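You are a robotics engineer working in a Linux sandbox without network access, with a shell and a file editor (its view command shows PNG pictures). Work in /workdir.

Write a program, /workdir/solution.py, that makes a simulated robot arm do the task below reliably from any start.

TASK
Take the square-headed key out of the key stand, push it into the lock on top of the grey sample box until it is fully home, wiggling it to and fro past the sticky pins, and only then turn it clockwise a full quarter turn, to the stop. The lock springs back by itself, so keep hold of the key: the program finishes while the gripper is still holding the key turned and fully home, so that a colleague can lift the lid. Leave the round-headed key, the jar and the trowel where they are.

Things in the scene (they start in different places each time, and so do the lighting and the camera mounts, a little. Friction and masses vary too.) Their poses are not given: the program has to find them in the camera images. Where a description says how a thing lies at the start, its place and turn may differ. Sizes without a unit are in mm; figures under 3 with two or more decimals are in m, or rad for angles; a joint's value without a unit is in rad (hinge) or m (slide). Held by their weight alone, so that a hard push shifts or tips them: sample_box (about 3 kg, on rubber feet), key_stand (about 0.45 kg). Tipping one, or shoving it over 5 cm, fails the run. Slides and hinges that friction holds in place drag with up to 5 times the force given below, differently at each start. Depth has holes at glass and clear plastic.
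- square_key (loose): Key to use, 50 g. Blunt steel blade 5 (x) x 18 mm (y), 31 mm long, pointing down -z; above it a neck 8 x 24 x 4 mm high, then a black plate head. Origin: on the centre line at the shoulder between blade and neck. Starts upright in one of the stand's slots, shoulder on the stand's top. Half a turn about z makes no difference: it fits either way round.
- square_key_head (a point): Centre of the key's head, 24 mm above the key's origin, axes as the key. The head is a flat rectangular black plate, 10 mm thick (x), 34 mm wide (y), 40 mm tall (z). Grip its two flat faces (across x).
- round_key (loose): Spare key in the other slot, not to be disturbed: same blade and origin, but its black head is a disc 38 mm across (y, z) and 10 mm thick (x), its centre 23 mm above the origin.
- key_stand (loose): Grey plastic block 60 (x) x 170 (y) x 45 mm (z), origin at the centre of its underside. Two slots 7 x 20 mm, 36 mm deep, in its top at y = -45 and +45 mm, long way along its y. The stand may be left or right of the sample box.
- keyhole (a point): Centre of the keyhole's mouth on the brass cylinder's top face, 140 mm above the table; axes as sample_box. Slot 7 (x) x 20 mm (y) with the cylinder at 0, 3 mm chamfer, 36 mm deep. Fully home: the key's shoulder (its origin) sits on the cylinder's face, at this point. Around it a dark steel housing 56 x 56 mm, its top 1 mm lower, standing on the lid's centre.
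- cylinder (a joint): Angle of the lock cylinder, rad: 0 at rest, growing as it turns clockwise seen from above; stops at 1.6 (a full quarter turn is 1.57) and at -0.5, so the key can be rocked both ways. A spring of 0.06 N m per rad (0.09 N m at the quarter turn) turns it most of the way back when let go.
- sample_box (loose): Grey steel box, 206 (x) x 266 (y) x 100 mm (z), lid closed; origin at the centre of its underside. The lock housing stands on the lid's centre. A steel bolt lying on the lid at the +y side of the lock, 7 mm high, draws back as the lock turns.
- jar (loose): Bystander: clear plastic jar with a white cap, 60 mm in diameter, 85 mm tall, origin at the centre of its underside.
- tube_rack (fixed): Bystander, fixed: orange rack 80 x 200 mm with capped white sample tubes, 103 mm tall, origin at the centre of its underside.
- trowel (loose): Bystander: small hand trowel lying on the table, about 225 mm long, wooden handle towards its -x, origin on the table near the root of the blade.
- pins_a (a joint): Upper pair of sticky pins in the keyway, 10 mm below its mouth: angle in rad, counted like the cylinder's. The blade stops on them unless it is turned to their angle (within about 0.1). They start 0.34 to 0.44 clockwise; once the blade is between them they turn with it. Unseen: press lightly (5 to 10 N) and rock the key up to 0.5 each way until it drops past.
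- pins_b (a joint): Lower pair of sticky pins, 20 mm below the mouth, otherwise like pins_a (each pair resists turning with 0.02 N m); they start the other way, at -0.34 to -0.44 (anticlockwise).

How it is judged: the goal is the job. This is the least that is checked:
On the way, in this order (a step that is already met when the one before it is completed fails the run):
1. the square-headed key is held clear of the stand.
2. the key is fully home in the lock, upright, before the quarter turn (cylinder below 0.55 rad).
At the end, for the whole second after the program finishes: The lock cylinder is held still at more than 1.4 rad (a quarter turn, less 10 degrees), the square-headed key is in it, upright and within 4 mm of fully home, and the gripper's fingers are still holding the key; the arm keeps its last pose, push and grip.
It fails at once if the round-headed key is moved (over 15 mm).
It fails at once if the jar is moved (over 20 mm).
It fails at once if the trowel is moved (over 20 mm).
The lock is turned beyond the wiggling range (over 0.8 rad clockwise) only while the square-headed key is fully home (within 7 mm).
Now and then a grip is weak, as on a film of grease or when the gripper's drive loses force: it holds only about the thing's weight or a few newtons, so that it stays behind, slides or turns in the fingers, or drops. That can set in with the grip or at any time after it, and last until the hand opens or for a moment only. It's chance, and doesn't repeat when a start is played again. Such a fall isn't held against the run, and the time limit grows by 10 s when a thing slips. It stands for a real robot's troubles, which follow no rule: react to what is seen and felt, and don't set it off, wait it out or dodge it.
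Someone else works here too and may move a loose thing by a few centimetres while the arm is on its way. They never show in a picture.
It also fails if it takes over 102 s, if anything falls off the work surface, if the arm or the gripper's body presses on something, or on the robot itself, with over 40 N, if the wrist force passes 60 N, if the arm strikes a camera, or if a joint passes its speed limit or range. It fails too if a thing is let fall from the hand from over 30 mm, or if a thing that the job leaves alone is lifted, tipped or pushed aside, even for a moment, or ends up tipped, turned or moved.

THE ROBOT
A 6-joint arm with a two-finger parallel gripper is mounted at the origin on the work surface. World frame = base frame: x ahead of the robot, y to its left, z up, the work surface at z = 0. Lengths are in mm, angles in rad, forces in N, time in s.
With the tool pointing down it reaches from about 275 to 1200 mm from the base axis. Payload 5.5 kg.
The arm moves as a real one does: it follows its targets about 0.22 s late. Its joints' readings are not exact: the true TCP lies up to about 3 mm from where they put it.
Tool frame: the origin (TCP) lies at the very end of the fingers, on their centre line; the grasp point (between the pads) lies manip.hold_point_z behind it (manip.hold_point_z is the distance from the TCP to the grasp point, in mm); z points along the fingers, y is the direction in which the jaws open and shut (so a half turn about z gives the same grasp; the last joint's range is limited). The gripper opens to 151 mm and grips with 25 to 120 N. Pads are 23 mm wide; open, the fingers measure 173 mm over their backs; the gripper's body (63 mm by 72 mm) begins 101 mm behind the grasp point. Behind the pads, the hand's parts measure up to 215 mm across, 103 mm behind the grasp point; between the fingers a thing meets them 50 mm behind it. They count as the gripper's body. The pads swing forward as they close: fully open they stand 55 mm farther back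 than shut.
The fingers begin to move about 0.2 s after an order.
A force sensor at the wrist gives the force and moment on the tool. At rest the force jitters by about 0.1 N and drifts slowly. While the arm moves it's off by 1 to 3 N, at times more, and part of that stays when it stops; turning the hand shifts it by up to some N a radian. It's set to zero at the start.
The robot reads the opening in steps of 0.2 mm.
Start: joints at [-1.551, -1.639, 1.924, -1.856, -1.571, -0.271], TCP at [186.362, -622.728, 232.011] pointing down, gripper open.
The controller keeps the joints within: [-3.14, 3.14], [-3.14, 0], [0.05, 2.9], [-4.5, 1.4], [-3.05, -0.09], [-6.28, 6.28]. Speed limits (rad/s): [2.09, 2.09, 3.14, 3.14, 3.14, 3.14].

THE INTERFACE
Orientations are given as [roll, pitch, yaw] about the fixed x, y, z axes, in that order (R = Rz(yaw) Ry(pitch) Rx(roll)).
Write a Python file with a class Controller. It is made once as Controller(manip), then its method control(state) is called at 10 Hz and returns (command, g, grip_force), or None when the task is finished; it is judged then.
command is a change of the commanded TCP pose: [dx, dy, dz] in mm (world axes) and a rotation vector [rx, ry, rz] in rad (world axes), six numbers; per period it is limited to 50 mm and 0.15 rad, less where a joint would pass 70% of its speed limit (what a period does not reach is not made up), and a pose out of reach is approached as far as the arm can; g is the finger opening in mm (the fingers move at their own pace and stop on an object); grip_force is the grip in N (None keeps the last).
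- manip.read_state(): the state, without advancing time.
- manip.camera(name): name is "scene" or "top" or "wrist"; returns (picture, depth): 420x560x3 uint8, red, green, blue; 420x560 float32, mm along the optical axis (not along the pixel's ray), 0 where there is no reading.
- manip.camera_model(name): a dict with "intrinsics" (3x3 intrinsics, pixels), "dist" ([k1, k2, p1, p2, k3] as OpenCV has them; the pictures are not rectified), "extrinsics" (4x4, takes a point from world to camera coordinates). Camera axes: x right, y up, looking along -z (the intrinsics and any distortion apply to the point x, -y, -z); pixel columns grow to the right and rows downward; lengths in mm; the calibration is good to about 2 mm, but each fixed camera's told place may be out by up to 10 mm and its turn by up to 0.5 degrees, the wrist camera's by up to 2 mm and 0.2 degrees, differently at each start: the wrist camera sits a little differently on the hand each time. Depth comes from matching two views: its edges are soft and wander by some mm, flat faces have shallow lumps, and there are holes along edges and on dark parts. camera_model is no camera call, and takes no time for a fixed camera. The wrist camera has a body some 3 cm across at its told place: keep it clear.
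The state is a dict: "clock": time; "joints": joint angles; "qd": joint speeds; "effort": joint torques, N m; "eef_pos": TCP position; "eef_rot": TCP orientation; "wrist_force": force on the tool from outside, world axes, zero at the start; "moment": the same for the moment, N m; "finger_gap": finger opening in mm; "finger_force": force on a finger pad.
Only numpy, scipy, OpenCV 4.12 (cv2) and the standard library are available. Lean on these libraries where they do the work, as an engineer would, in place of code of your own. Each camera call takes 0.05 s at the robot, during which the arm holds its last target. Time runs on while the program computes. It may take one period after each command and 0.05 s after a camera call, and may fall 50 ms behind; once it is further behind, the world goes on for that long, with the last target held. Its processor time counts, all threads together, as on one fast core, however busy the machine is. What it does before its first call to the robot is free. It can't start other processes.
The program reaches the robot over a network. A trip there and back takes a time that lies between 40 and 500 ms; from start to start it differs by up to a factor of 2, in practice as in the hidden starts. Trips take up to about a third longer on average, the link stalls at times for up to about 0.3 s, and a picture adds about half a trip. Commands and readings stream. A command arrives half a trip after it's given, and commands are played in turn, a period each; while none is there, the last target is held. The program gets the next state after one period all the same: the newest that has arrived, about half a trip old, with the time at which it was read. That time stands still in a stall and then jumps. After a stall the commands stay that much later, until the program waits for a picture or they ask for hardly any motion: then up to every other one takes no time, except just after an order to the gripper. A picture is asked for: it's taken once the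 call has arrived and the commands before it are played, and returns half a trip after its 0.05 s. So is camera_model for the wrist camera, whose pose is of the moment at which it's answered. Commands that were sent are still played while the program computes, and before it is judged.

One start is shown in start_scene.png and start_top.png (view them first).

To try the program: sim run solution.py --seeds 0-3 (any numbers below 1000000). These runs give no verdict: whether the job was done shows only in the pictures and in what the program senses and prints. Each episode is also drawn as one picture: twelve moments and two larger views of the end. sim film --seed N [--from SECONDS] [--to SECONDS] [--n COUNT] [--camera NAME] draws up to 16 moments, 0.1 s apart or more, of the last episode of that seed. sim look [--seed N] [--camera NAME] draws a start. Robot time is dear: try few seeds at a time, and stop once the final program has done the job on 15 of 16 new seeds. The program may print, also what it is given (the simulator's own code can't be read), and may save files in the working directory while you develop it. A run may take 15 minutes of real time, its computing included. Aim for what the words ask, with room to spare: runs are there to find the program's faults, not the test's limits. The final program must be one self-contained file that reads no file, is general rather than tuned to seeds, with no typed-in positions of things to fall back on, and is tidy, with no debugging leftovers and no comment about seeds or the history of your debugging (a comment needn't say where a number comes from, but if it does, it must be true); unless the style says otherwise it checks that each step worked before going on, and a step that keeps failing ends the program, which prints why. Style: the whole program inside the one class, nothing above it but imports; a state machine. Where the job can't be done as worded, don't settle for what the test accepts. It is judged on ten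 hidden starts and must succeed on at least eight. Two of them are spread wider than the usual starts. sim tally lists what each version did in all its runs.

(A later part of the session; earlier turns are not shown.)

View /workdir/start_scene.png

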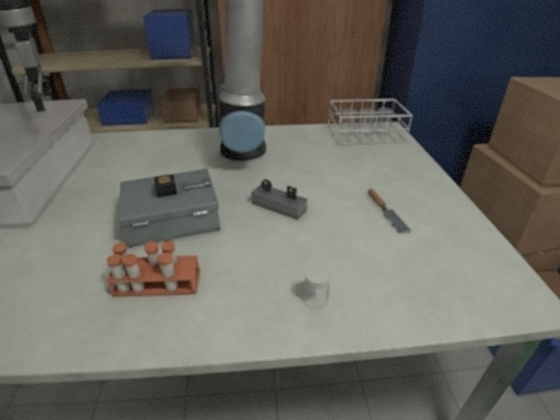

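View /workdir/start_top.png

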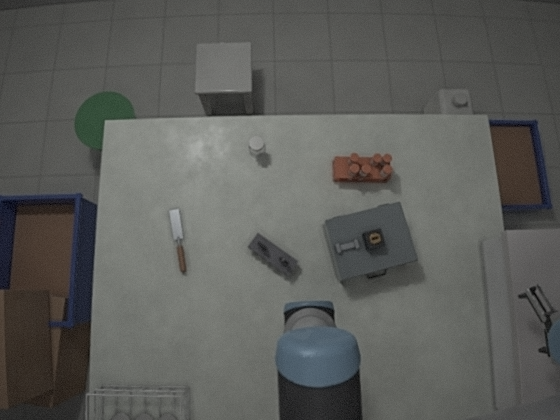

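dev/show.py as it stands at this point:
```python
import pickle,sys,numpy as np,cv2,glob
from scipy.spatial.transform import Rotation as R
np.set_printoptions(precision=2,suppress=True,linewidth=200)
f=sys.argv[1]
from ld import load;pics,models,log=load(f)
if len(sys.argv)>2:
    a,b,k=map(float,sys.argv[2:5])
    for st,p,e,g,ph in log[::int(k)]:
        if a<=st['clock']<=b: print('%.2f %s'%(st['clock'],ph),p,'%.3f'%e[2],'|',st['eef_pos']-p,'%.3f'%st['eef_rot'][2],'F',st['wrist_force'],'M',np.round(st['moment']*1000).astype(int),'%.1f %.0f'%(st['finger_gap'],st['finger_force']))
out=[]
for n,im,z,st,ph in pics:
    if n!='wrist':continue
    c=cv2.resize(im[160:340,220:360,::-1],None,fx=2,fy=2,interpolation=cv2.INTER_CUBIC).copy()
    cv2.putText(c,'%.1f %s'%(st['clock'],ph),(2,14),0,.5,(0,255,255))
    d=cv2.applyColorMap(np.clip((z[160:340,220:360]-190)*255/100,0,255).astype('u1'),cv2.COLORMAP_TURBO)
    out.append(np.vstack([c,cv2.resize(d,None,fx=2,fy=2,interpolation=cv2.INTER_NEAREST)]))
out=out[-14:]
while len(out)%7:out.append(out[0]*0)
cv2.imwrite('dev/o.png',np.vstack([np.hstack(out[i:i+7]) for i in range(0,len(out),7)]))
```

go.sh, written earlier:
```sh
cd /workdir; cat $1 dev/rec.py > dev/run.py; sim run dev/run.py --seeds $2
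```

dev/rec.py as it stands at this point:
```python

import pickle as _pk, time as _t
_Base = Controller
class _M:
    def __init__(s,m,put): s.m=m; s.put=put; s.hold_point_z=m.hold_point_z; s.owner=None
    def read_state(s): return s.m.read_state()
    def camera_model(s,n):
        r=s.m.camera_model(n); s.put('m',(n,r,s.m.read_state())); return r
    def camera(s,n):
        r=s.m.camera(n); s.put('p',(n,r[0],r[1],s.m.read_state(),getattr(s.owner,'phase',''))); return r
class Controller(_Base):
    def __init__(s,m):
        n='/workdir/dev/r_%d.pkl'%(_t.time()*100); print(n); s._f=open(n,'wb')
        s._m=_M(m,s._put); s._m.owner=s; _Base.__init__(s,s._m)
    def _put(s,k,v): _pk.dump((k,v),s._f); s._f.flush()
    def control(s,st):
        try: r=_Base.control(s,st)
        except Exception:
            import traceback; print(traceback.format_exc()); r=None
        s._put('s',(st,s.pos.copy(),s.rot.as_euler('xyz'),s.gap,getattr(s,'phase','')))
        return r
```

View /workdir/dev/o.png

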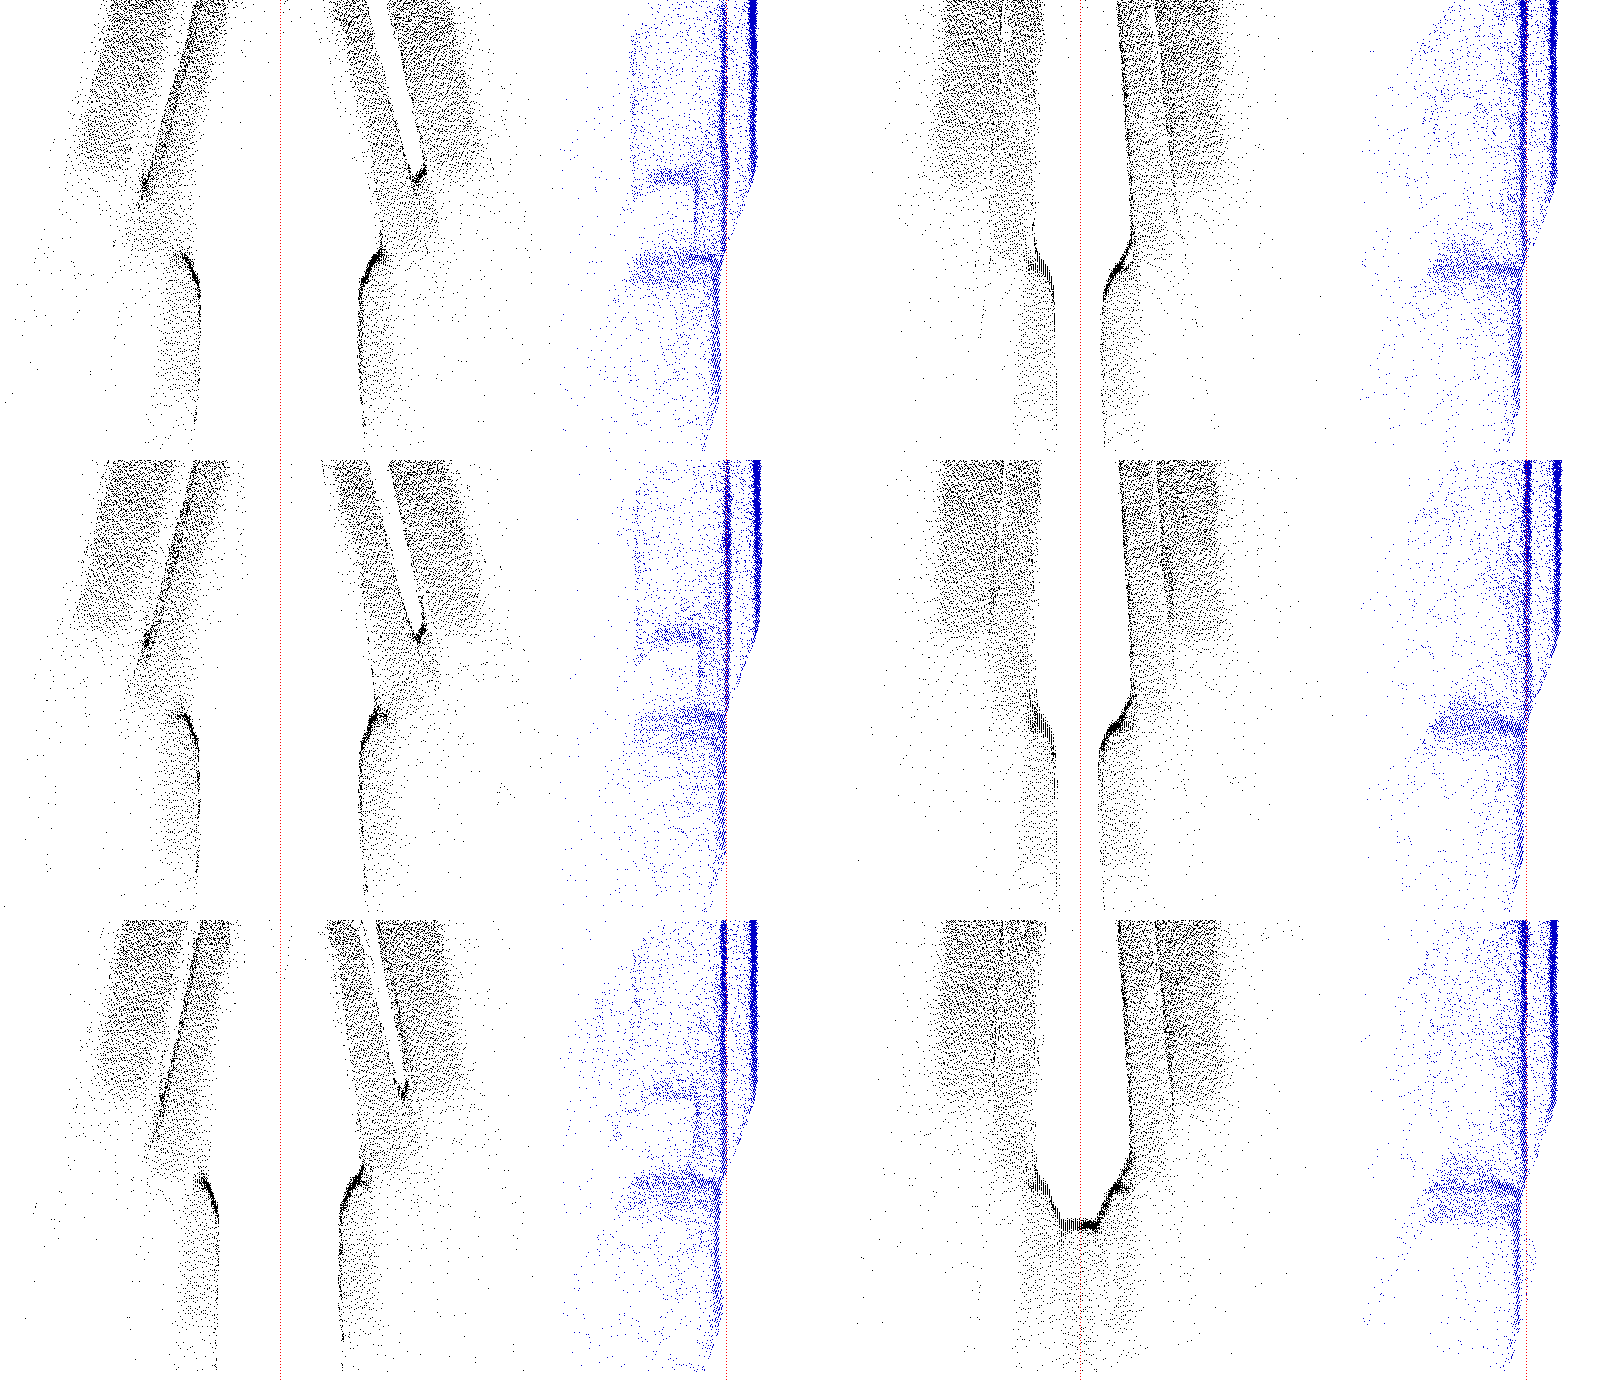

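```bash
cd /workdir; rm dev/r_1799225*; sed -i "s|n='/workdir/dev/r_%d.pkl'%(_t.time()\*100)|import os; n='/workdir/dev/r_%d_%s.pkl'%(_t.time()%100000,os.urandom(2).hex())|" dev/rec.py; mv dev/r_179* dev/old1.pkl; sh dev/go.sh solution.py 0; python3 dev/show.py $(ls -t dev/r_*.pkl|head -1) 18 100 2
```

View /workdir/dev/o.png

```text
seed 0: ran (54.23 s, 0.72 s of it while the program computed)
  peaks (forces smoothed over 0.04 s; joint_speed as a share of its limit): {'wrist_N': 12.15, 'joint_speed': 0.45}
  printed:
    /workdir/dev/r_25455_1f72.pkl
       mount 18.36 -0.12
       key -45.0 0.37 [ 0.27 -0.25] [575.6 -88.5  45.6] 0.635
       key -45.0 0.06 [-0.6 -0.7] [576.5 -89.5  45.7] 0.637
       held [ 0.14  0.   42.02] -0.016 [-14.8  15.1] 458.0 59.724297523498535
       held [ 0.78  0.   41.94] -0.001 [-14.2  15.7] 428.0 59.722838401794434
       brass [ 4.35201e+02  2.28469e+02 -3.05000e-01] 0.088 4204 77.0
       lock [435.2  228.47 140.71] -0.296 0.009 [ 0.2 -0.6  0. ]
       held [ 0.44  0.   41.94] -0.004 [-14.4  15.3] 414.0 59.72603917121887
       brass [ 4.35194e+02  2.27887e+02 -3.04000e-01] 0.108 2496 67.0
       held [ 0.51  0.   41.98] -0.0 [-14.4  15.4] 454.0 61.368480920791626
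       assess 27.8417 9.8 True [-0.9 -0.5  7.6] 0.61 0.01 [ -0.7  -1.  -10.4]
       held [ 0.21  0.   42.01] -0.024 [-14.4  14.8] 316.0 61.60074234008789
       assess 36.2417 19.69 True [-1.5 -0.8  9. ] 0.68 0.45 [  0.1  -1.5 -20.3]
       held [ 0.67  0.   42.01] -0.006 [-14.2  15.5] 450.0 61.40235185623169
       assess 44.95 30.67 True [-0.2  0.1  7.5] 0.61 -0.36 [ -0.8  -1.7 -31.3]
       held [ 0.07  0.   42.02] -0.014 [-15.   15.1] 461.0 61.538426391853136
       brass [434.294 225.622  -1.908] 0.184 2492 13.0
       confirm 52.7167 (np.float64(1.6119349326183299), array([-0.9 , -2.56,  0.  ])) True 1.7863505490335196 30.64557902618236 [ 0.2 -0.8  6.7] 0.46564538972380043 61.538426391853136
    Done: the key is home and held turned.
seed 0 drawn, picture: /workdir/pics/film_8_0.png
1 run
18.02 find_lock [435.34 228.91 188.69] -1.876 | [4.13 6.83 6.64] -1.877 F [-0.08 -0.31 -0.75] M [-33  27  -3] 7.5 60
18.26 find_lock [435.34 228.91 188.69] -1.876 | [0.7  1.26 1.17] -1.876 F [ 0.1  -0.38 -0.67] M [-35  27   3] 7.5 60
18.46 find_lock [435.34 228.76 186.93] -1.876 | [0.09 0.37 1.94] -1.876 F [ 0.28 -0.25 -0.38] M [-17   3 -12] 7.5 60
19.22 push [435.33 228.61 186.65] -1.876 | [-0.03  0.29  2.  ] -1.876 F [ 0.4  -0.08 -0.41] M [ 10   9 -13] 7.5 60
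19.43 push [435.33 228.61 186.62] -1.876 | [-0.01  0.29  2.  ] -1.876 F [ 0.37 -0.08 -0.29] M [-11  19  -4] 7.5 60
19.59 push [435.33 228.61 185.67] -1.876 | [0.01 0.19 1.76] -1.876 F [ 0.48  0.15 -0.4 ] M [ 8  8 -2] 7.5 60
19.81 push [435.33 228.61 184.47] -1.876 | [-0.06  0.02  1.97] -1.876 F [ 0.45 -0.03 -0.34] M [-2 17 -1] 7.5 60
19.98 push [435.33 228.61 184.52] -1.876 | [-0.03  0.    2.  ] -1.876 F [ 0.32 -0.12 -0.24] M [-8 10 10] 7.5 60
20.22 push [435.33 228.61 183.79] -1.876 | [-0.03 -0.01  2.  ] -1.876 F [ 0.17 -0.1  -0.27] M [-16  11   1] 7.5 60
20.41 push [435.33 228.61 182.86] -1.876 | [-0.05 -0.    2.  ] -1.876 F [ 0.26 -0.01 -0.39] M [-8  3 12] 7.5 60
20.62 push [435.33 228.61 182.48] -1.876 | [-0.04 -0.01  2.  ] -1.876 F [ 0.52 -0.13 -0.49] M [ 2 12  0] 7.5 60
20.82 push [435.33 228.61 181.86] -1.876 | [-0.04 -0.01  2.  ] -1.876 F [ 0.28 -0.22 -0.36] M [ 1  4 -3] 7.5 60
21.02 push [435.33 228.61 181.11] -1.876 | [-0.01 -0.01  2.  ] -1.876 F [ 0.01 -0.05  1.02] M [-31 118  -4] 7.5 60
21.23 push [435.33 228.61 180.77] -1.876 | [0.16 0.01 2.  ] -1.876 F [-0.11 -0.47  3.5 ] M [-114  258    3] 7.5 60
21.42 push [435.33 228.61 180.42] -1.876 | [ 0.35 -0.    2.  ] -1.876 F [-0.58 -0.52  6.31] M [-227  355    1] 7.5 61
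21.62 push [435.31 228.59 181.42] -1.876 | [0.6  0.03 0.61] -1.876 F [-0.82 -1.02  9.35] M [-400  482    1] 7.5 61
21.79 push [435.28 228.56 181.21] -1.876 | [0.77 0.06 0.59] -1.876 F [-0.97 -1.11 11.13] M [-500  563  -10] 7.5 62
22.00 push [435.24 228.48 180.51] -1.876 | [ 0.15 -0.06  0.42] -1.876 F [-0.77 -2.8  -0.94] M [-1266   380   -17] 7.5 60
22.15 push [435.21 228.37 179.31] -1.876 | [-0.03 -0.    1.74] -1.876 F [-0.44 -2.47 -0.94] M [-1111   295    -6] 7.5 60
22.41 push [435.2  228.32 179.09] -1.876 | [-0.04  0.03  2.  ] -1.876 F [-0.3  -2.4  -0.46] M [-1067   304     4] 7.5 60
22.62 push [435.17 228.22 179.  ] -1.876 | [-0.    0.11  2.  ] -1.876 F [-0.47 -2.54  0.03] M [-1061   341     1] 7.5 60
22.82 push [435.14 228.13 178.29] -1.876 | [0.   0.13 2.  ] -1.876 F [-0.17 -2.04 -0.19] M [-999  307    3] 7.5 60
23.02 push [435.12 228.05 177.35] -1.876 | [-0.01  0.12  2.  ] -1.876 F [-0.39 -2.1   0.04] M [-904  273   -5] 7.5 60
23.20 push [435.1  227.99 177.03] -1.876 | [0.01 0.12 2.  ] -1.876 F [-0.39 -1.9  -0.04] M [-799  261  -11] 7.5 60
23.41 push [435.08 227.95 176.56] -1.876 | [-0.    0.09  2.  ] -1.876 F [-0.23 -1.63 -0.07] M [-657  219   -3] 7.5 60
23.59 push [435.07 227.91 175.84] -1.876 | [-0.01  0.06  2.  ] -1.876 F [ 0.21 -1.43 -0.08] M [-575  177    1] 7.5 60
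23.77 push [435.07 227.9  175.28] -1.876 | [-0.02  0.03  2.  ] -1.876 F [-0.05 -1.21 -0.08] M [-497  162   -7] 7.5 60
24.02 push [435.07 227.89 174.71] -1.876 | [-0.04 -0.01  2.  ] -1.876 F [-0.11 -0.95 -0.44] M [-405  140    7] 7.5 60
24.06 push [435.06 227.89 174.58] -1.876 | [-0.05 -0.02  2.  ] -1.876 F [ 0.01 -1.03 -0.53] M [-401  142    8] 7.5 60
24.41 push [435.06 227.89 173.51] -1.876 | [-0.06 -0.06  2.  ] -1.876 F [ 0.12 -0.9  -0.2 ] M [-340   97   -8] 7.5 60
24.62 push [435.06 227.89 173.18] -1.876 | [-0.05 -0.07  2.  ] -1.876 F [ 0.21 -0.87 -0.07] M [-330  118   -8] 7.5 60
24.79 push [435.06 227.89 173.17] -1.876 | [-0.05 -0.07  1.51] -1.876 F [-0.17 -0.89 -0.18] M [-325  113    3] 7.5 60
25.00 push [435.06 227.89 173.17] -1.876 | [-0.06 -0.07  0.63] -1.876 F [-0.04 -0.92 -0.33] M [-326   98   -7] 7.5 60
25.19 push [435.06 227.89 172.73] -1.876 | [-0.06 -0.08  0.57] -1.876 F [ 0.07 -0.85 -0.13] M [-321  115   -1] 7.5 60
25.41 push [435.06 227.88 172.67] -1.876 | [ 0.01 -0.06  0.57] -1.876 F [-0.47 -0.79  1.28] M [-354  325    6] 7.5 60
25.61 push [435.05 227.87 172.63] -1.876 | [ 0.05 -0.05  0.57] -1.876 F [-0.46 -1.03  1.92] M [-402  380    7] 7.5 60
25.81 push [435.02 227.84 172.49] -1.876 | [ 0.2  -0.01  0.6 ] -1.876 F [-0.99 -1.21  4.28] M [-476  565   -9] 7.5 61
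26.02 push [434.97 227.8  172.42] -1.876 | [0.31 0.02 0.61] -1.876 F [-1.34 -1.27  5.28] M [-532  670   -6] 7.5 61
26.18 push [434.91 227.76 172.39] -1.876 | [0.38 0.06 0.62] -1.876 F [-1.31 -1.31  5.63] M [-525  714  -14] 7.5 61
26.43 push [434.85 227.72 172.34] -1.876 | [0.48 0.07 0.62] -1.876 F [-1.49 -1.42  6.55] M [-515  769  -17] 7.5 61
26.60 push [434.79 227.68 172.29] -1.876 | [0.53 0.09 0.62] -1.876 F [-1.59 -1.33  7.1 ] M [-488  779   15] 7.5 61
26.82 push [434.73 227.65 172.29] -1.876 | [0.56 0.1  0.61] -1.876 F [-1.39 -1.21  7.32] M [-427  748   -5] 7.5 61
26.92 push [434.68 227.62 172.28] -1.876 | [0.6  0.12 0.61] -1.876 F [-1.36 -1.13  7.32] M [-401  711   -8] 7.5 61
27.23 assess [434.68 227.62 172.28] -1.876 | [0.57 0.07 0.58] -1.876 F [-1.19 -0.87  7.58] M [-326  606   -2] 7.5 61
27.97 rock [434.71 227.61 172.28] -1.946 | [0.48 0.04 0.6 ] -1.876 F [-0.68 -0.7   7.19] M [-208  380   -1] 7.5 61
28.15 rock [434.74 227.59 172.28] -2.016 | [0.44 0.05 0.6 ] -1.876 F [-0.53 -0.72  7.12] M [-214  382  -16] 7.5 61
28.35 rock [434.77 227.57 172.27] -2.086 | [0.4  0.07 0.6 ] -1.885 F [-0.62 -0.49  7.27] M [-211  393    8] 7.5 61
28.42 rock [434.79 227.56 172.29] -2.156 | [0.4  0.09 0.59] -1.897 F [-0.73 -0.6   7.33] M [-189  305   -1] 7.5 61
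28.77 rock [434.82 227.54 172.21] -2.226 | [0.39 0.04 0.6 ] -2.005 F [ 0.28 -1.25  5.44] M [-388  -39   23] 7.5 61
28.96 rock [434.84 227.52 172.14] -2.277 | [0.37 0.03 0.61] -2.045 F [ 0.95 -0.9   4.8 ] M [-391 -229   22] 7.5 61
29.16 rock [434.86 227.5  172.06] -2.277 | [0.34 0.02 0.64] -2.097 F [ 1.95 -1.49  3.5 ] M [-408 -453   14] 7.5 61
29.35 rock [434.93 227.46 171.89] -2.277 | [ 0.22 -0.    0.64] -2.160 F [ 2.76 -1.42  0.51] M [ -578 -1040    21] 7.5 60
29.57 rock [435.04 227.4  171.79] -2.277 | [0.15 0.01 0.64] -2.235 F [ 2.72 -1.57  0.01] M [ -623 -1126    17] 7.5 60
29.76 rock [435.15 227.34 171.7 ] -2.277 | [0.06 0.05 0.64] -2.267 F [ 3.04 -1.43  0.33] M [ -661 -1114    33] 7.5 60
29.94 rock [435.25 227.27 171.57] -2.277 | [-0.02  0.07  0.64] -2.275 F [ 2.89 -1.61  0.02] M [ -678 -1053    32] 7.5 60
30.15 rock [435.34 227.21 171.39] -2.277 | [-0.05  0.09  0.64] -2.277 F [ 2.47 -1.64  0.22] M [-593 -903   10] 7.5 60
30.35 rock [435.38 227.18 171.26] -2.312 | [-0.03  0.06  0.64] -2.277 F [ 2.37 -1.3  -0.09] M [-496 -775   19] 7.5 60
30.54 rock [435.45 227.13 171.14] -2.367 | [-0.04  0.07  0.64] -2.277 F [ 2.14 -1.29  0.02] M [-448 -674   16] 7.5 60
30.77 push [435.47 227.12 170.44] -2.317 | [0.01 0.03 1.13] -2.278 F [ 1.84 -0.92 -0.01] M [-386 -575   18] 7.5 60
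30.96 push [435.5  227.1  169.42] -2.317 | [0.03 0.01 2.  ] -2.309 F [ 1.43 -1.34  0.61] M [-381 -526   28] 7.5 60
31.16 push [435.53 227.08 169.28] -2.317 | [ 0.09 -0.01  2.  ] -2.351 F [ 1.67 -1.04  0.21] M [-382 -497   24] 7.5 60
31.37 push [435.55 227.06 168.61] -2.317 | [ 0.06 -0.02  2.  ] -2.333 F [ 1.32 -1.13 -0.01] M [-341 -449   24] 7.5 60
31.54 push [435.57 227.05 167.86] -2.317 | [ 0.05 -0.02  2.  ] -2.321 F [ 1.45 -0.95  0.18] M [-318 -427   17] 7.5 60
31.75 push [435.58 227.05 167.41] -2.317 | [ 0.07 -0.02  2.  ] -2.318 F [ 1.27 -0.8   0.05] M [-295 -373   30] 7.5 60
31.82 push [435.58 227.04 167.26] -2.317 | [ 0.08 -0.02  2.  ] -2.318 F [ 1.46 -0.91  0.16] M [-281 -366   11] 7.5 60
32.17 push [435.58 227.04 166.06] -2.317 | [ 0.09 -0.04  1.99] -2.317 F [ 1.26 -0.95  0.12] M [-269 -370   29] 7.5 60
32.34 push [435.59 227.04 165.7 ] -2.317 | [ 0.09 -0.04  2.  ] -2.317 F [ 1.34 -0.93 -0.05] M [-261 -358   15] 7.5 60
32.58 push [435.59 227.03 165.34] -2.317 | [ 0.08 -0.05  2.  ] -2.317 F [ 1.27 -0.9   0.11] M [-271 -328   15] 7.5 60
32.73 push [435.59 227.03 164.78] -2.317 | [ 0.1  -0.05  2.  ] -2.317 F [ 1.28 -0.89  0.12] M [-259 -335   29] 7.5 60
32.98 push [435.6  227.03 163.96] -2.317 | [ 0.09 -0.06  2.  ] -2.317 F [ 1.12 -0.89  0.19] M [-261 -332   12] 7.5 60
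33.12 push [435.6  227.03 163.65] -2.317 | [ 0.09 -0.05  2.  ] -2.317 F [ 1.14 -0.73  0.18] M [-257 -343   20] 7.5 60
33.36 push [435.6  227.03 163.18] -2.317 | [ 0.1  -0.05  1.94] -2.317 F [ 1.41 -0.93  0.2 ] M [-251 -344   15] 7.5 60
33.58 push [435.6  227.03 163.18] -2.317 | [ 0.09 -0.05  1.2 ] -2.317 F [ 1.4  -0.77 -0.  ] M [-256 -349   21] 7.5 60
33.75 push [435.6  227.03 163.18] -2.317 | [ 0.11 -0.05  0.77] -2.317 F [ 1.4  -0.96 -0.06] M [-240 -330   11] 7.5 60
33.97 push [435.61 227.02 162.84] -2.317 | [ 0.1  -0.05  0.64] -2.317 F [ 1.13 -1.01  0.11] M [-260 -356   27] 7.5 60
34.17 push [435.61 227.02 162.68] -2.317 | [ 0.12 -0.04  0.64] -2.317 F [ 1.16 -0.93  0.75] M [-259 -301   24] 7.5 60
34.36 push [435.61 227.02 162.66] -2.317 | [ 0.14 -0.05  0.64] -2.317 F [ 1.18 -0.89  0.94] M [-270 -262   21] 7.5 60
34.57 push [435.61 227.02 162.54] -2.317 | [ 0.23 -0.03  0.66] -2.317 F [ 0.52 -1.02  3.07] M [-291  -49   24] 7.5 61
34.77 push [435.61 227.02 162.45] -2.317 | [ 0.33 -0.02  0.68] -2.317 F [ 0.07 -0.99  5.19] M [-342  259   18] 7.5 61
34.97 push [435.6  227.01 162.42] -2.317 | [ 0.37 -0.01  0.68] -2.317 F [-0.22 -1.13  5.75] M [-359  347   27] 7.5 61
35.17 push [435.58 227.   162.39] -2.317 | [0.42 0.01 0.69] -2.317 F [-0.48 -1.19  6.63] M [-378  461    7] 7.5 61
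35.38 push [435.55 226.98 162.35] -2.317 | [0.49 0.03 0.68] -2.317 F [-0.78 -1.18  7.48] M [-405  589    0] 7.5 61
35.58 assess [435.53 226.96 162.36] -2.317 | [0.53 0.05 0.67] -2.317 F [-1.04 -1.2   8.1 ] M [-405  654   27] 7.5 62
36.36 rock [435.48 226.96 162.35] -2.247 | [0.59 0.02 0.66] -2.317 F [-0.91 -1.    8.55] M [-350  628   15] 7.5 62
36.52 rock [435.42 226.95 162.35] -2.177 | [0.64 0.03 0.65] -2.317 F [-0.96 -1.07  8.65] M [-327  615   19] 7.5 62
36.76 rock [435.38 226.95 162.37] -2.107 | [0.68 0.05 0.64] -2.303 F [-0.76 -0.51  8.23] M [-109  457    1] 7.5 62
36.96 rock [435.35 226.96 162.37] -2.037 | [0.67 0.07 0.63] -2.249 F [-0.44 -0.07  8.15] M [ 24 446  -7] 7.5 62
37.15 rock [435.33 226.97 162.38] -1.967 | [0.63 0.06 0.62] -2.185 F [-0.59 -0.16  7.72] M [ 15 325  -4] 7.5 61
37.36 rock [435.31 226.98 162.38] -1.897 | [0.62 0.05 0.62] -2.112 F [0.13 0.05 7.6 ] M [ 96 275 -52] 7.5 61
37.56 rock [435.28 226.99 162.37] -1.827 | [0.58 0.08 0.61] -2.046 F [-0.45  0.15  7.01] M [182 379 -45] 7.5 61
37.75 rock [435.25 227.   162.34] -1.757 | [0.55 0.09 0.61] -1.981 F [-0.62  0.31  7.27] M [250 443 -35] 7.5 61
37.96 rock [435.2  227.02 162.32] -1.687 | [0.54 0.09 0.61] -1.908 F [-0.56  0.6   7.03] M [341 527 -31] 7.5 61
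38.15 rock [435.15 227.04 162.25] -1.617 | [0.51 0.08 0.61] -1.841 F [-1.24  0.79  6.51] M [357 585 -49] 7.5 61
38.36 rock [435.08 227.06 162.16] -1.547 | [0.47 0.07 0.61] -1.771 F [-1.39  0.61  6.03] M [369 675 -32] 7.5 61
38.56 rock [435.02 227.08 162.02] -1.477 | [0.41 0.03 0.63] -1.701 F [-1.17  0.69  4.39] M [294 527 -45] 7.5 61
38.76 rock [435.01 227.08 161.7 ] -1.457 | [ 0.18 -0.01  0.64] -1.631 F [0.47 0.16 0.63] M [107  76 -50] 7.5 60
38.93 rock [435.01 227.08 161.58] -1.457 | [ 0.11 -0.02  0.64] -1.570 F [0.06 0.39 0.66] M [ 83 135 -55] 7.5 60
39.12 rock [435.01 227.08 161.46] -1.457 | [ 0.04 -0.01  0.64] -1.509 F [-0.42  0.37  0.53] M [ 40 196 -48] 7.5 60
39.36 rock [435.01 227.08 161.17] -1.457 | [-0.01 -0.01  0.64] -1.466 F [-0.51  0.33  0.75] M [ 10 234 -56] 7.5 60
39.55 push [435.03 227.08 159.97] -1.507 | [-0.03 -0.    1.67] -1.459 F [-0.39  0.14  0.55] M [ 19 243 -41] 7.5 60
39.74 push [435.03 227.08 159.51] -1.507 | [-0.03 -0.    2.  ] -1.457 F [-0.36  0.18  0.73] M [  0 239 -55] 7.5 60
39.95 push [435.03 227.08 159.16] -1.507 | [-0.03 -0.    2.  ] -1.468 F [-0.17  0.21  0.05] M [ 10 146 -21] 7.5 60
40.16 push [435.03 227.08 158.22] -1.507 | [-0.03 -0.01  2.  ] -1.498 F [-0.06  0.07 -0.24] M [  2  41 -12] 7.5 60
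40.35 push [435.03 227.08 157.64] -1.507 | [-0.03 -0.01  2.  ] -1.505 F [ 0.2   0.01 -0.2 ] M [ 12  30 -10] 7.5 60
40.55 push [435.03 227.08 157.2 ] -1.507 | [-0.02 -0.02  2.  ] -1.507 F [ 0.18  0.14 -0.08] M [18 45 -4] 7.5 60
40.74 push [435.03 227.08 156.48] -1.507 | [-0.03 -0.02  2.  ] -1.507 F [ 0.06  0.1  -0.04] M [ 7 34  2] 7.5 60
40.95 push [435.03 227.08 155.81] -1.507 | [-0.03 -0.01  2.  ] -1.507 F [-0.14  0.1  -0.15] M [ 2 40 -4] 7.5 60
41.12 push [435.03 227.08 155.4 ] -1.507 | [-0.01 -0.01  2.  ] -1.507 F [-0.13  0.28 -0.03] M [ 11  49 -22] 7.5 60
41.33 push [435.03 227.08 154.72] -1.507 | [-0.02 -0.02  2.  ] -1.507 F [ 0.11  0.15 -0.13] M [10 60 -6] 7.5 60
41.54 push [435.03 227.08 154.03] -1.507 | [-0.03 -0.01  2.  ] -1.507 F [ 0.09  0.11 -0.08] M [ 0 44 -7] 7.5 60
41.74 push [435.03 227.08 153.5 ] -1.507 | [-0.04 -0.01  2.  ] -1.507 F [ 0.1   0.23 -0.17] M [ 4 34 -5] 7.5 60
41.96 push [435.03 227.08 152.83] -1.507 | [-0.03 -0.01  2.  ] -1.507 F [ 0.06 -0.07 -0.07] M [ -1  46 -17] 7.5 60
42.15 push [435.03 227.08 152.21] -1.507 | [-0.03 -0.01  2.  ] -1.507 F [ 0.14  0.07 -0.21] M [ -2  40 -10] 7.5 60
42.36 push [435.03 227.08 152.2 ] -1.507 | [-0.03 -0.01  1.39] -1.507 F [ 0.13 -0.16 -0.28] M [ 16  51 -14] 7.5 60
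42.56 push [435.03 227.08 152.2 ] -1.507 | [-0.03 -0.01  0.77] -1.507 F [-0.05  0.07 -0.11] M [ 13  61 -10] 7.5 60
42.76 push [435.03 227.08 151.76] -1.507 | [-0.03 -0.01  0.64] -1.507 F [ 0.13  0.02 -0.18] M [-7 31 -7] 7.5 60
42.93 push [435.03 227.08 151.62] -1.507 | [-0.   -0.    0.64] -1.507 F [-0.32  0.16  0.8 ] M [  4 223 -13] 7.5 60
43.14 push [435.03 227.08 151.6 ] -1.507 | [0.01 0.   0.64] -1.507 F [-0.7   0.17  1.77] M [-30 389 -16] 7.5 60
43.36 push [434.98 227.08 151.45] -1.507 | [0.19 0.02 0.66] -1.507 F [-2.06 -0.01  5.69] M [-102  946  -13] 7.5 61
43.55 push [434.87 227.06 151.41] -1.507 | [0.39 0.05 0.66] -1.507 F [-2.87 -0.17  7.45] M [-155 1263  -21] 7.5 61
43.73 push [434.73 227.05 151.4 ] -1.507 | [0.56 0.07 0.65] -1.507 F [-3.17 -0.23  8.19] M [-161 1388  -30] 7.5 62
43.88 push [434.57 227.03 151.38] -1.507 | [0.72 0.1  0.64] -1.507 F [-3.42 -0.34  9.19] M [-185 1496  -20] 7.5 62
44.15 push [434.42 227.01 151.38] -1.507 | [0.84 0.12 0.62] -1.507 F [-3.02 -0.22  9.51] M [-159 1333  -26] 7.5 62
44.36 assess [434.37 227.   151.4 ] -1.507 | [0.83 0.1  0.61] -1.507 F [-2.14 -0.15  8.8 ] M [-108  920  -26] 7.5 62
45.06 turn [434.43 227.   151.43] -1.627 | [0.54 0.07 0.61] -1.507 F [-0.11  0.18  7.14] M [ 51  72 -20] 7.5 61
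45.27 turn [434.49 227.   151.42] -1.747 | [0.47 0.08 0.6 ] -1.507 F [0.03 0.1  6.97] M [ 55  59 -10] 7.5 61
45.48 turn [434.55 226.98 151.44] -1.867 | [0.41 0.1  0.6 ] -1.522 F [-0.2  -0.14  6.89] M [32 36  2] 7.5 61
45.65 turn [434.61 226.96 151.44] -1.987 | [0.4  0.11 0.6 ] -1.589 F [0.34 0.39 6.28] M [ 27 -66  12] 7.5 61
45.88 turn [434.66 226.93 151.44] -2.107 | [0.39 0.11 0.6 ] -1.714 F [ 0.09 -0.57  6.67] M [-80 -32 142] 7.5 61
46.04 turn [434.71 226.9  151.44] -2.227 | [0.4  0.13 0.61] -1.810 F [ 1.07 -0.56  6.14] M [-127 -142  164] 7.5 61
46.27 turn [434.76 226.86 151.45] -2.347 | [0.46 0.12 0.61] -1.943 F [ 1.57 -0.78  5.87] M [-193 -348  159] 7.5 61
46.46 turn [434.82 226.8  151.45] -2.467 | [0.48 0.15 0.62] -2.058 F [ 2.28 -0.03  5.06] M [-279 -546  161] 7.5 61
46.68 turn [434.91 226.73 151.44] -2.587 | [0.49 0.16 0.63] -2.193 F [ 2.26 -0.88  4.74] M [-387 -824  174] 7.5 61
46.88 turn [435.02 226.63 151.44] -2.707 | [0.45 0.19 0.65] -2.308 F [ 2.85 -0.87  4.71] M [-506 -989  173] 7.5 61
47.08 turn [435.15 226.51 151.43] -2.827 | [0.4  0.23 0.67] -2.428 F [ 3.08 -2.07  5.12] M [ -631 -1122   201] 7.5 61
47.27 turn [435.29 226.38 151.4 ] -2.947 | [0.35 0.27 0.69] -2.543 F [ 3.32 -2.1   4.42] M [ -754 -1134   198] 7.5 61
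47.48 turn [435.41 226.23 151.39] -3.067 | [0.36 0.3  0.7 ] -2.673 F [ 3.08 -2.53  4.89] M [ -880 -1050   211] 7.5 61
47.68 turn [435.5  226.08 151.36] 3.096 | [0.36 0.33 0.72] -2.793 F [ 2.66 -2.63  5.56] M [-958 -840  211] 7.5 61
47.88 turn [435.56 225.92 151.35] 2.976 | [0.41 0.35 0.73] -2.913 F [ 2.79 -2.1   5.43] M [-1021  -599   223] 7.5 61
48.05 turn [435.59 225.78 151.34] 2.894 | [0.47 0.38 0.73] -3.013 F [ 1.94 -2.94  6.52] M [-1065  -369   232] 7.5 61
48.27 turn [435.59 225.66 151.34] 2.854 | [0.55 0.33 0.73] 3.135 F [ 0.58 -3.8   7.44] M [-1119   -66   214] 7.5 61
48.46 turn [435.58 225.54 151.33] 2.830 | [0.61 0.29 0.72] 3.027 F [ 0.48 -3.53  7.74] M [-1168   149   225] 7.5 62
48.68 turn [435.55 225.42 151.34] 2.806 | [0.66 0.27 0.7 ] 2.923 F [-0.21 -3.9   8.64] M [-1102   333   229] 7.5 62
48.88 turn [435.51 225.32 151.35] 2.782 | [0.71 0.28 0.69] 2.872 F [-0.61 -3.32  8.7 ] M [-952  421  230] 7.5 62
49.08 turn [435.47 225.25 151.35] 2.758 | [0.73 0.27 0.67] 2.840 F [-0.34 -3.2   9.03] M [-727  432  234] 7.5 62
49.28 turn [435.45 225.2  151.38] 2.734 | [0.74 0.24 0.66] 2.814 F [-0.41 -2.21  8.61] M [-553  353  236] 7.5 62
49.48 turn [435.43 225.17 151.39] 2.710 | [0.73 0.18 0.65] 2.790 F [-0.07 -2.08  8.19] M [-395  258  231] 7.5 62
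49.67 turn [435.43 225.16 151.41] 2.686 | [0.7  0.14 0.64] 2.767 F [ 0.17 -1.76  7.86] M [-267  141  236] 7.5 62
49.86 turn [435.42 225.15 151.41] 2.662 | [0.66 0.11 0.63] 2.744 F [ 0.33 -1.54  7.45] M [-218   51  233] 7.5 61
50.08 turn [435.42 225.14 151.42] 2.638 | [0.65 0.08 0.63] 2.718 F [ 0.79 -1.49  7.02] M [-200  -18  239] 7.5 61
50.26 turn [435.41 225.13 151.43] 2.614 | [0.64 0.07 0.62] 2.696 F [ 0.51 -1.51  7.04] M [-225  -27  256] 7.5 61
50.43 turn [435.41 225.12 151.43] 2.590 | [0.64 0.06 0.62] 2.675 F [ 0.34 -1.61  6.82] M [-270  -32  243] 7.5 61
50.68 turn [435.4  225.11 151.45] 2.566 | [0.62 0.04 0.62] 2.645 F [ 0.15 -1.59  7.2 ] M [-374   79  465] 7.5 62
50.88 turn [435.42 225.13 151.45] 2.630 | [0.59 0.01 0.62] 2.622 F [-0.22 -1.91  7.02] M [-423   97  681] 7.5 62
51.03 turn [435.41 225.12 151.46] 2.630 | [0.59 0.01 0.61] 2.604 F [ 0.24 -2.26  7.22] M [-473   42  836] 7.5 63
51.28 turn [435.41 225.11 151.48] 2.630 | [0.59 0.01 0.61] 2.589 F [ 0.36 -2.16  6.99] M [-483   12  922] 7.5 63
51.48 turn [435.41 225.11 151.45] 2.630 | [0.58 0.02 0.61] 2.619 F [ 0.47 -1.71  6.47] M [-374  -37  587] 7.5 62
51.67 turn [435.41 225.11 151.46] 2.630 | [0.59 0.02 0.61] 2.627 F [ 0.53 -1.78  6.49] M [-341  -69  501] 7.5 62
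51.88 confirm [435.41 225.11 151.46] 2.630 | [0.59 0.02 0.61] 2.629 F [ 0.73 -1.81  6.3 ] M [-307 -114  480] 7.5 62
52.08 confirm [435.41 225.11 151.46] 2.630 | [0.59 0.02 0.6 ] 2.630 F [ 0.6  -1.85  6.45] M [-307  -92  481] 7.5 62
```

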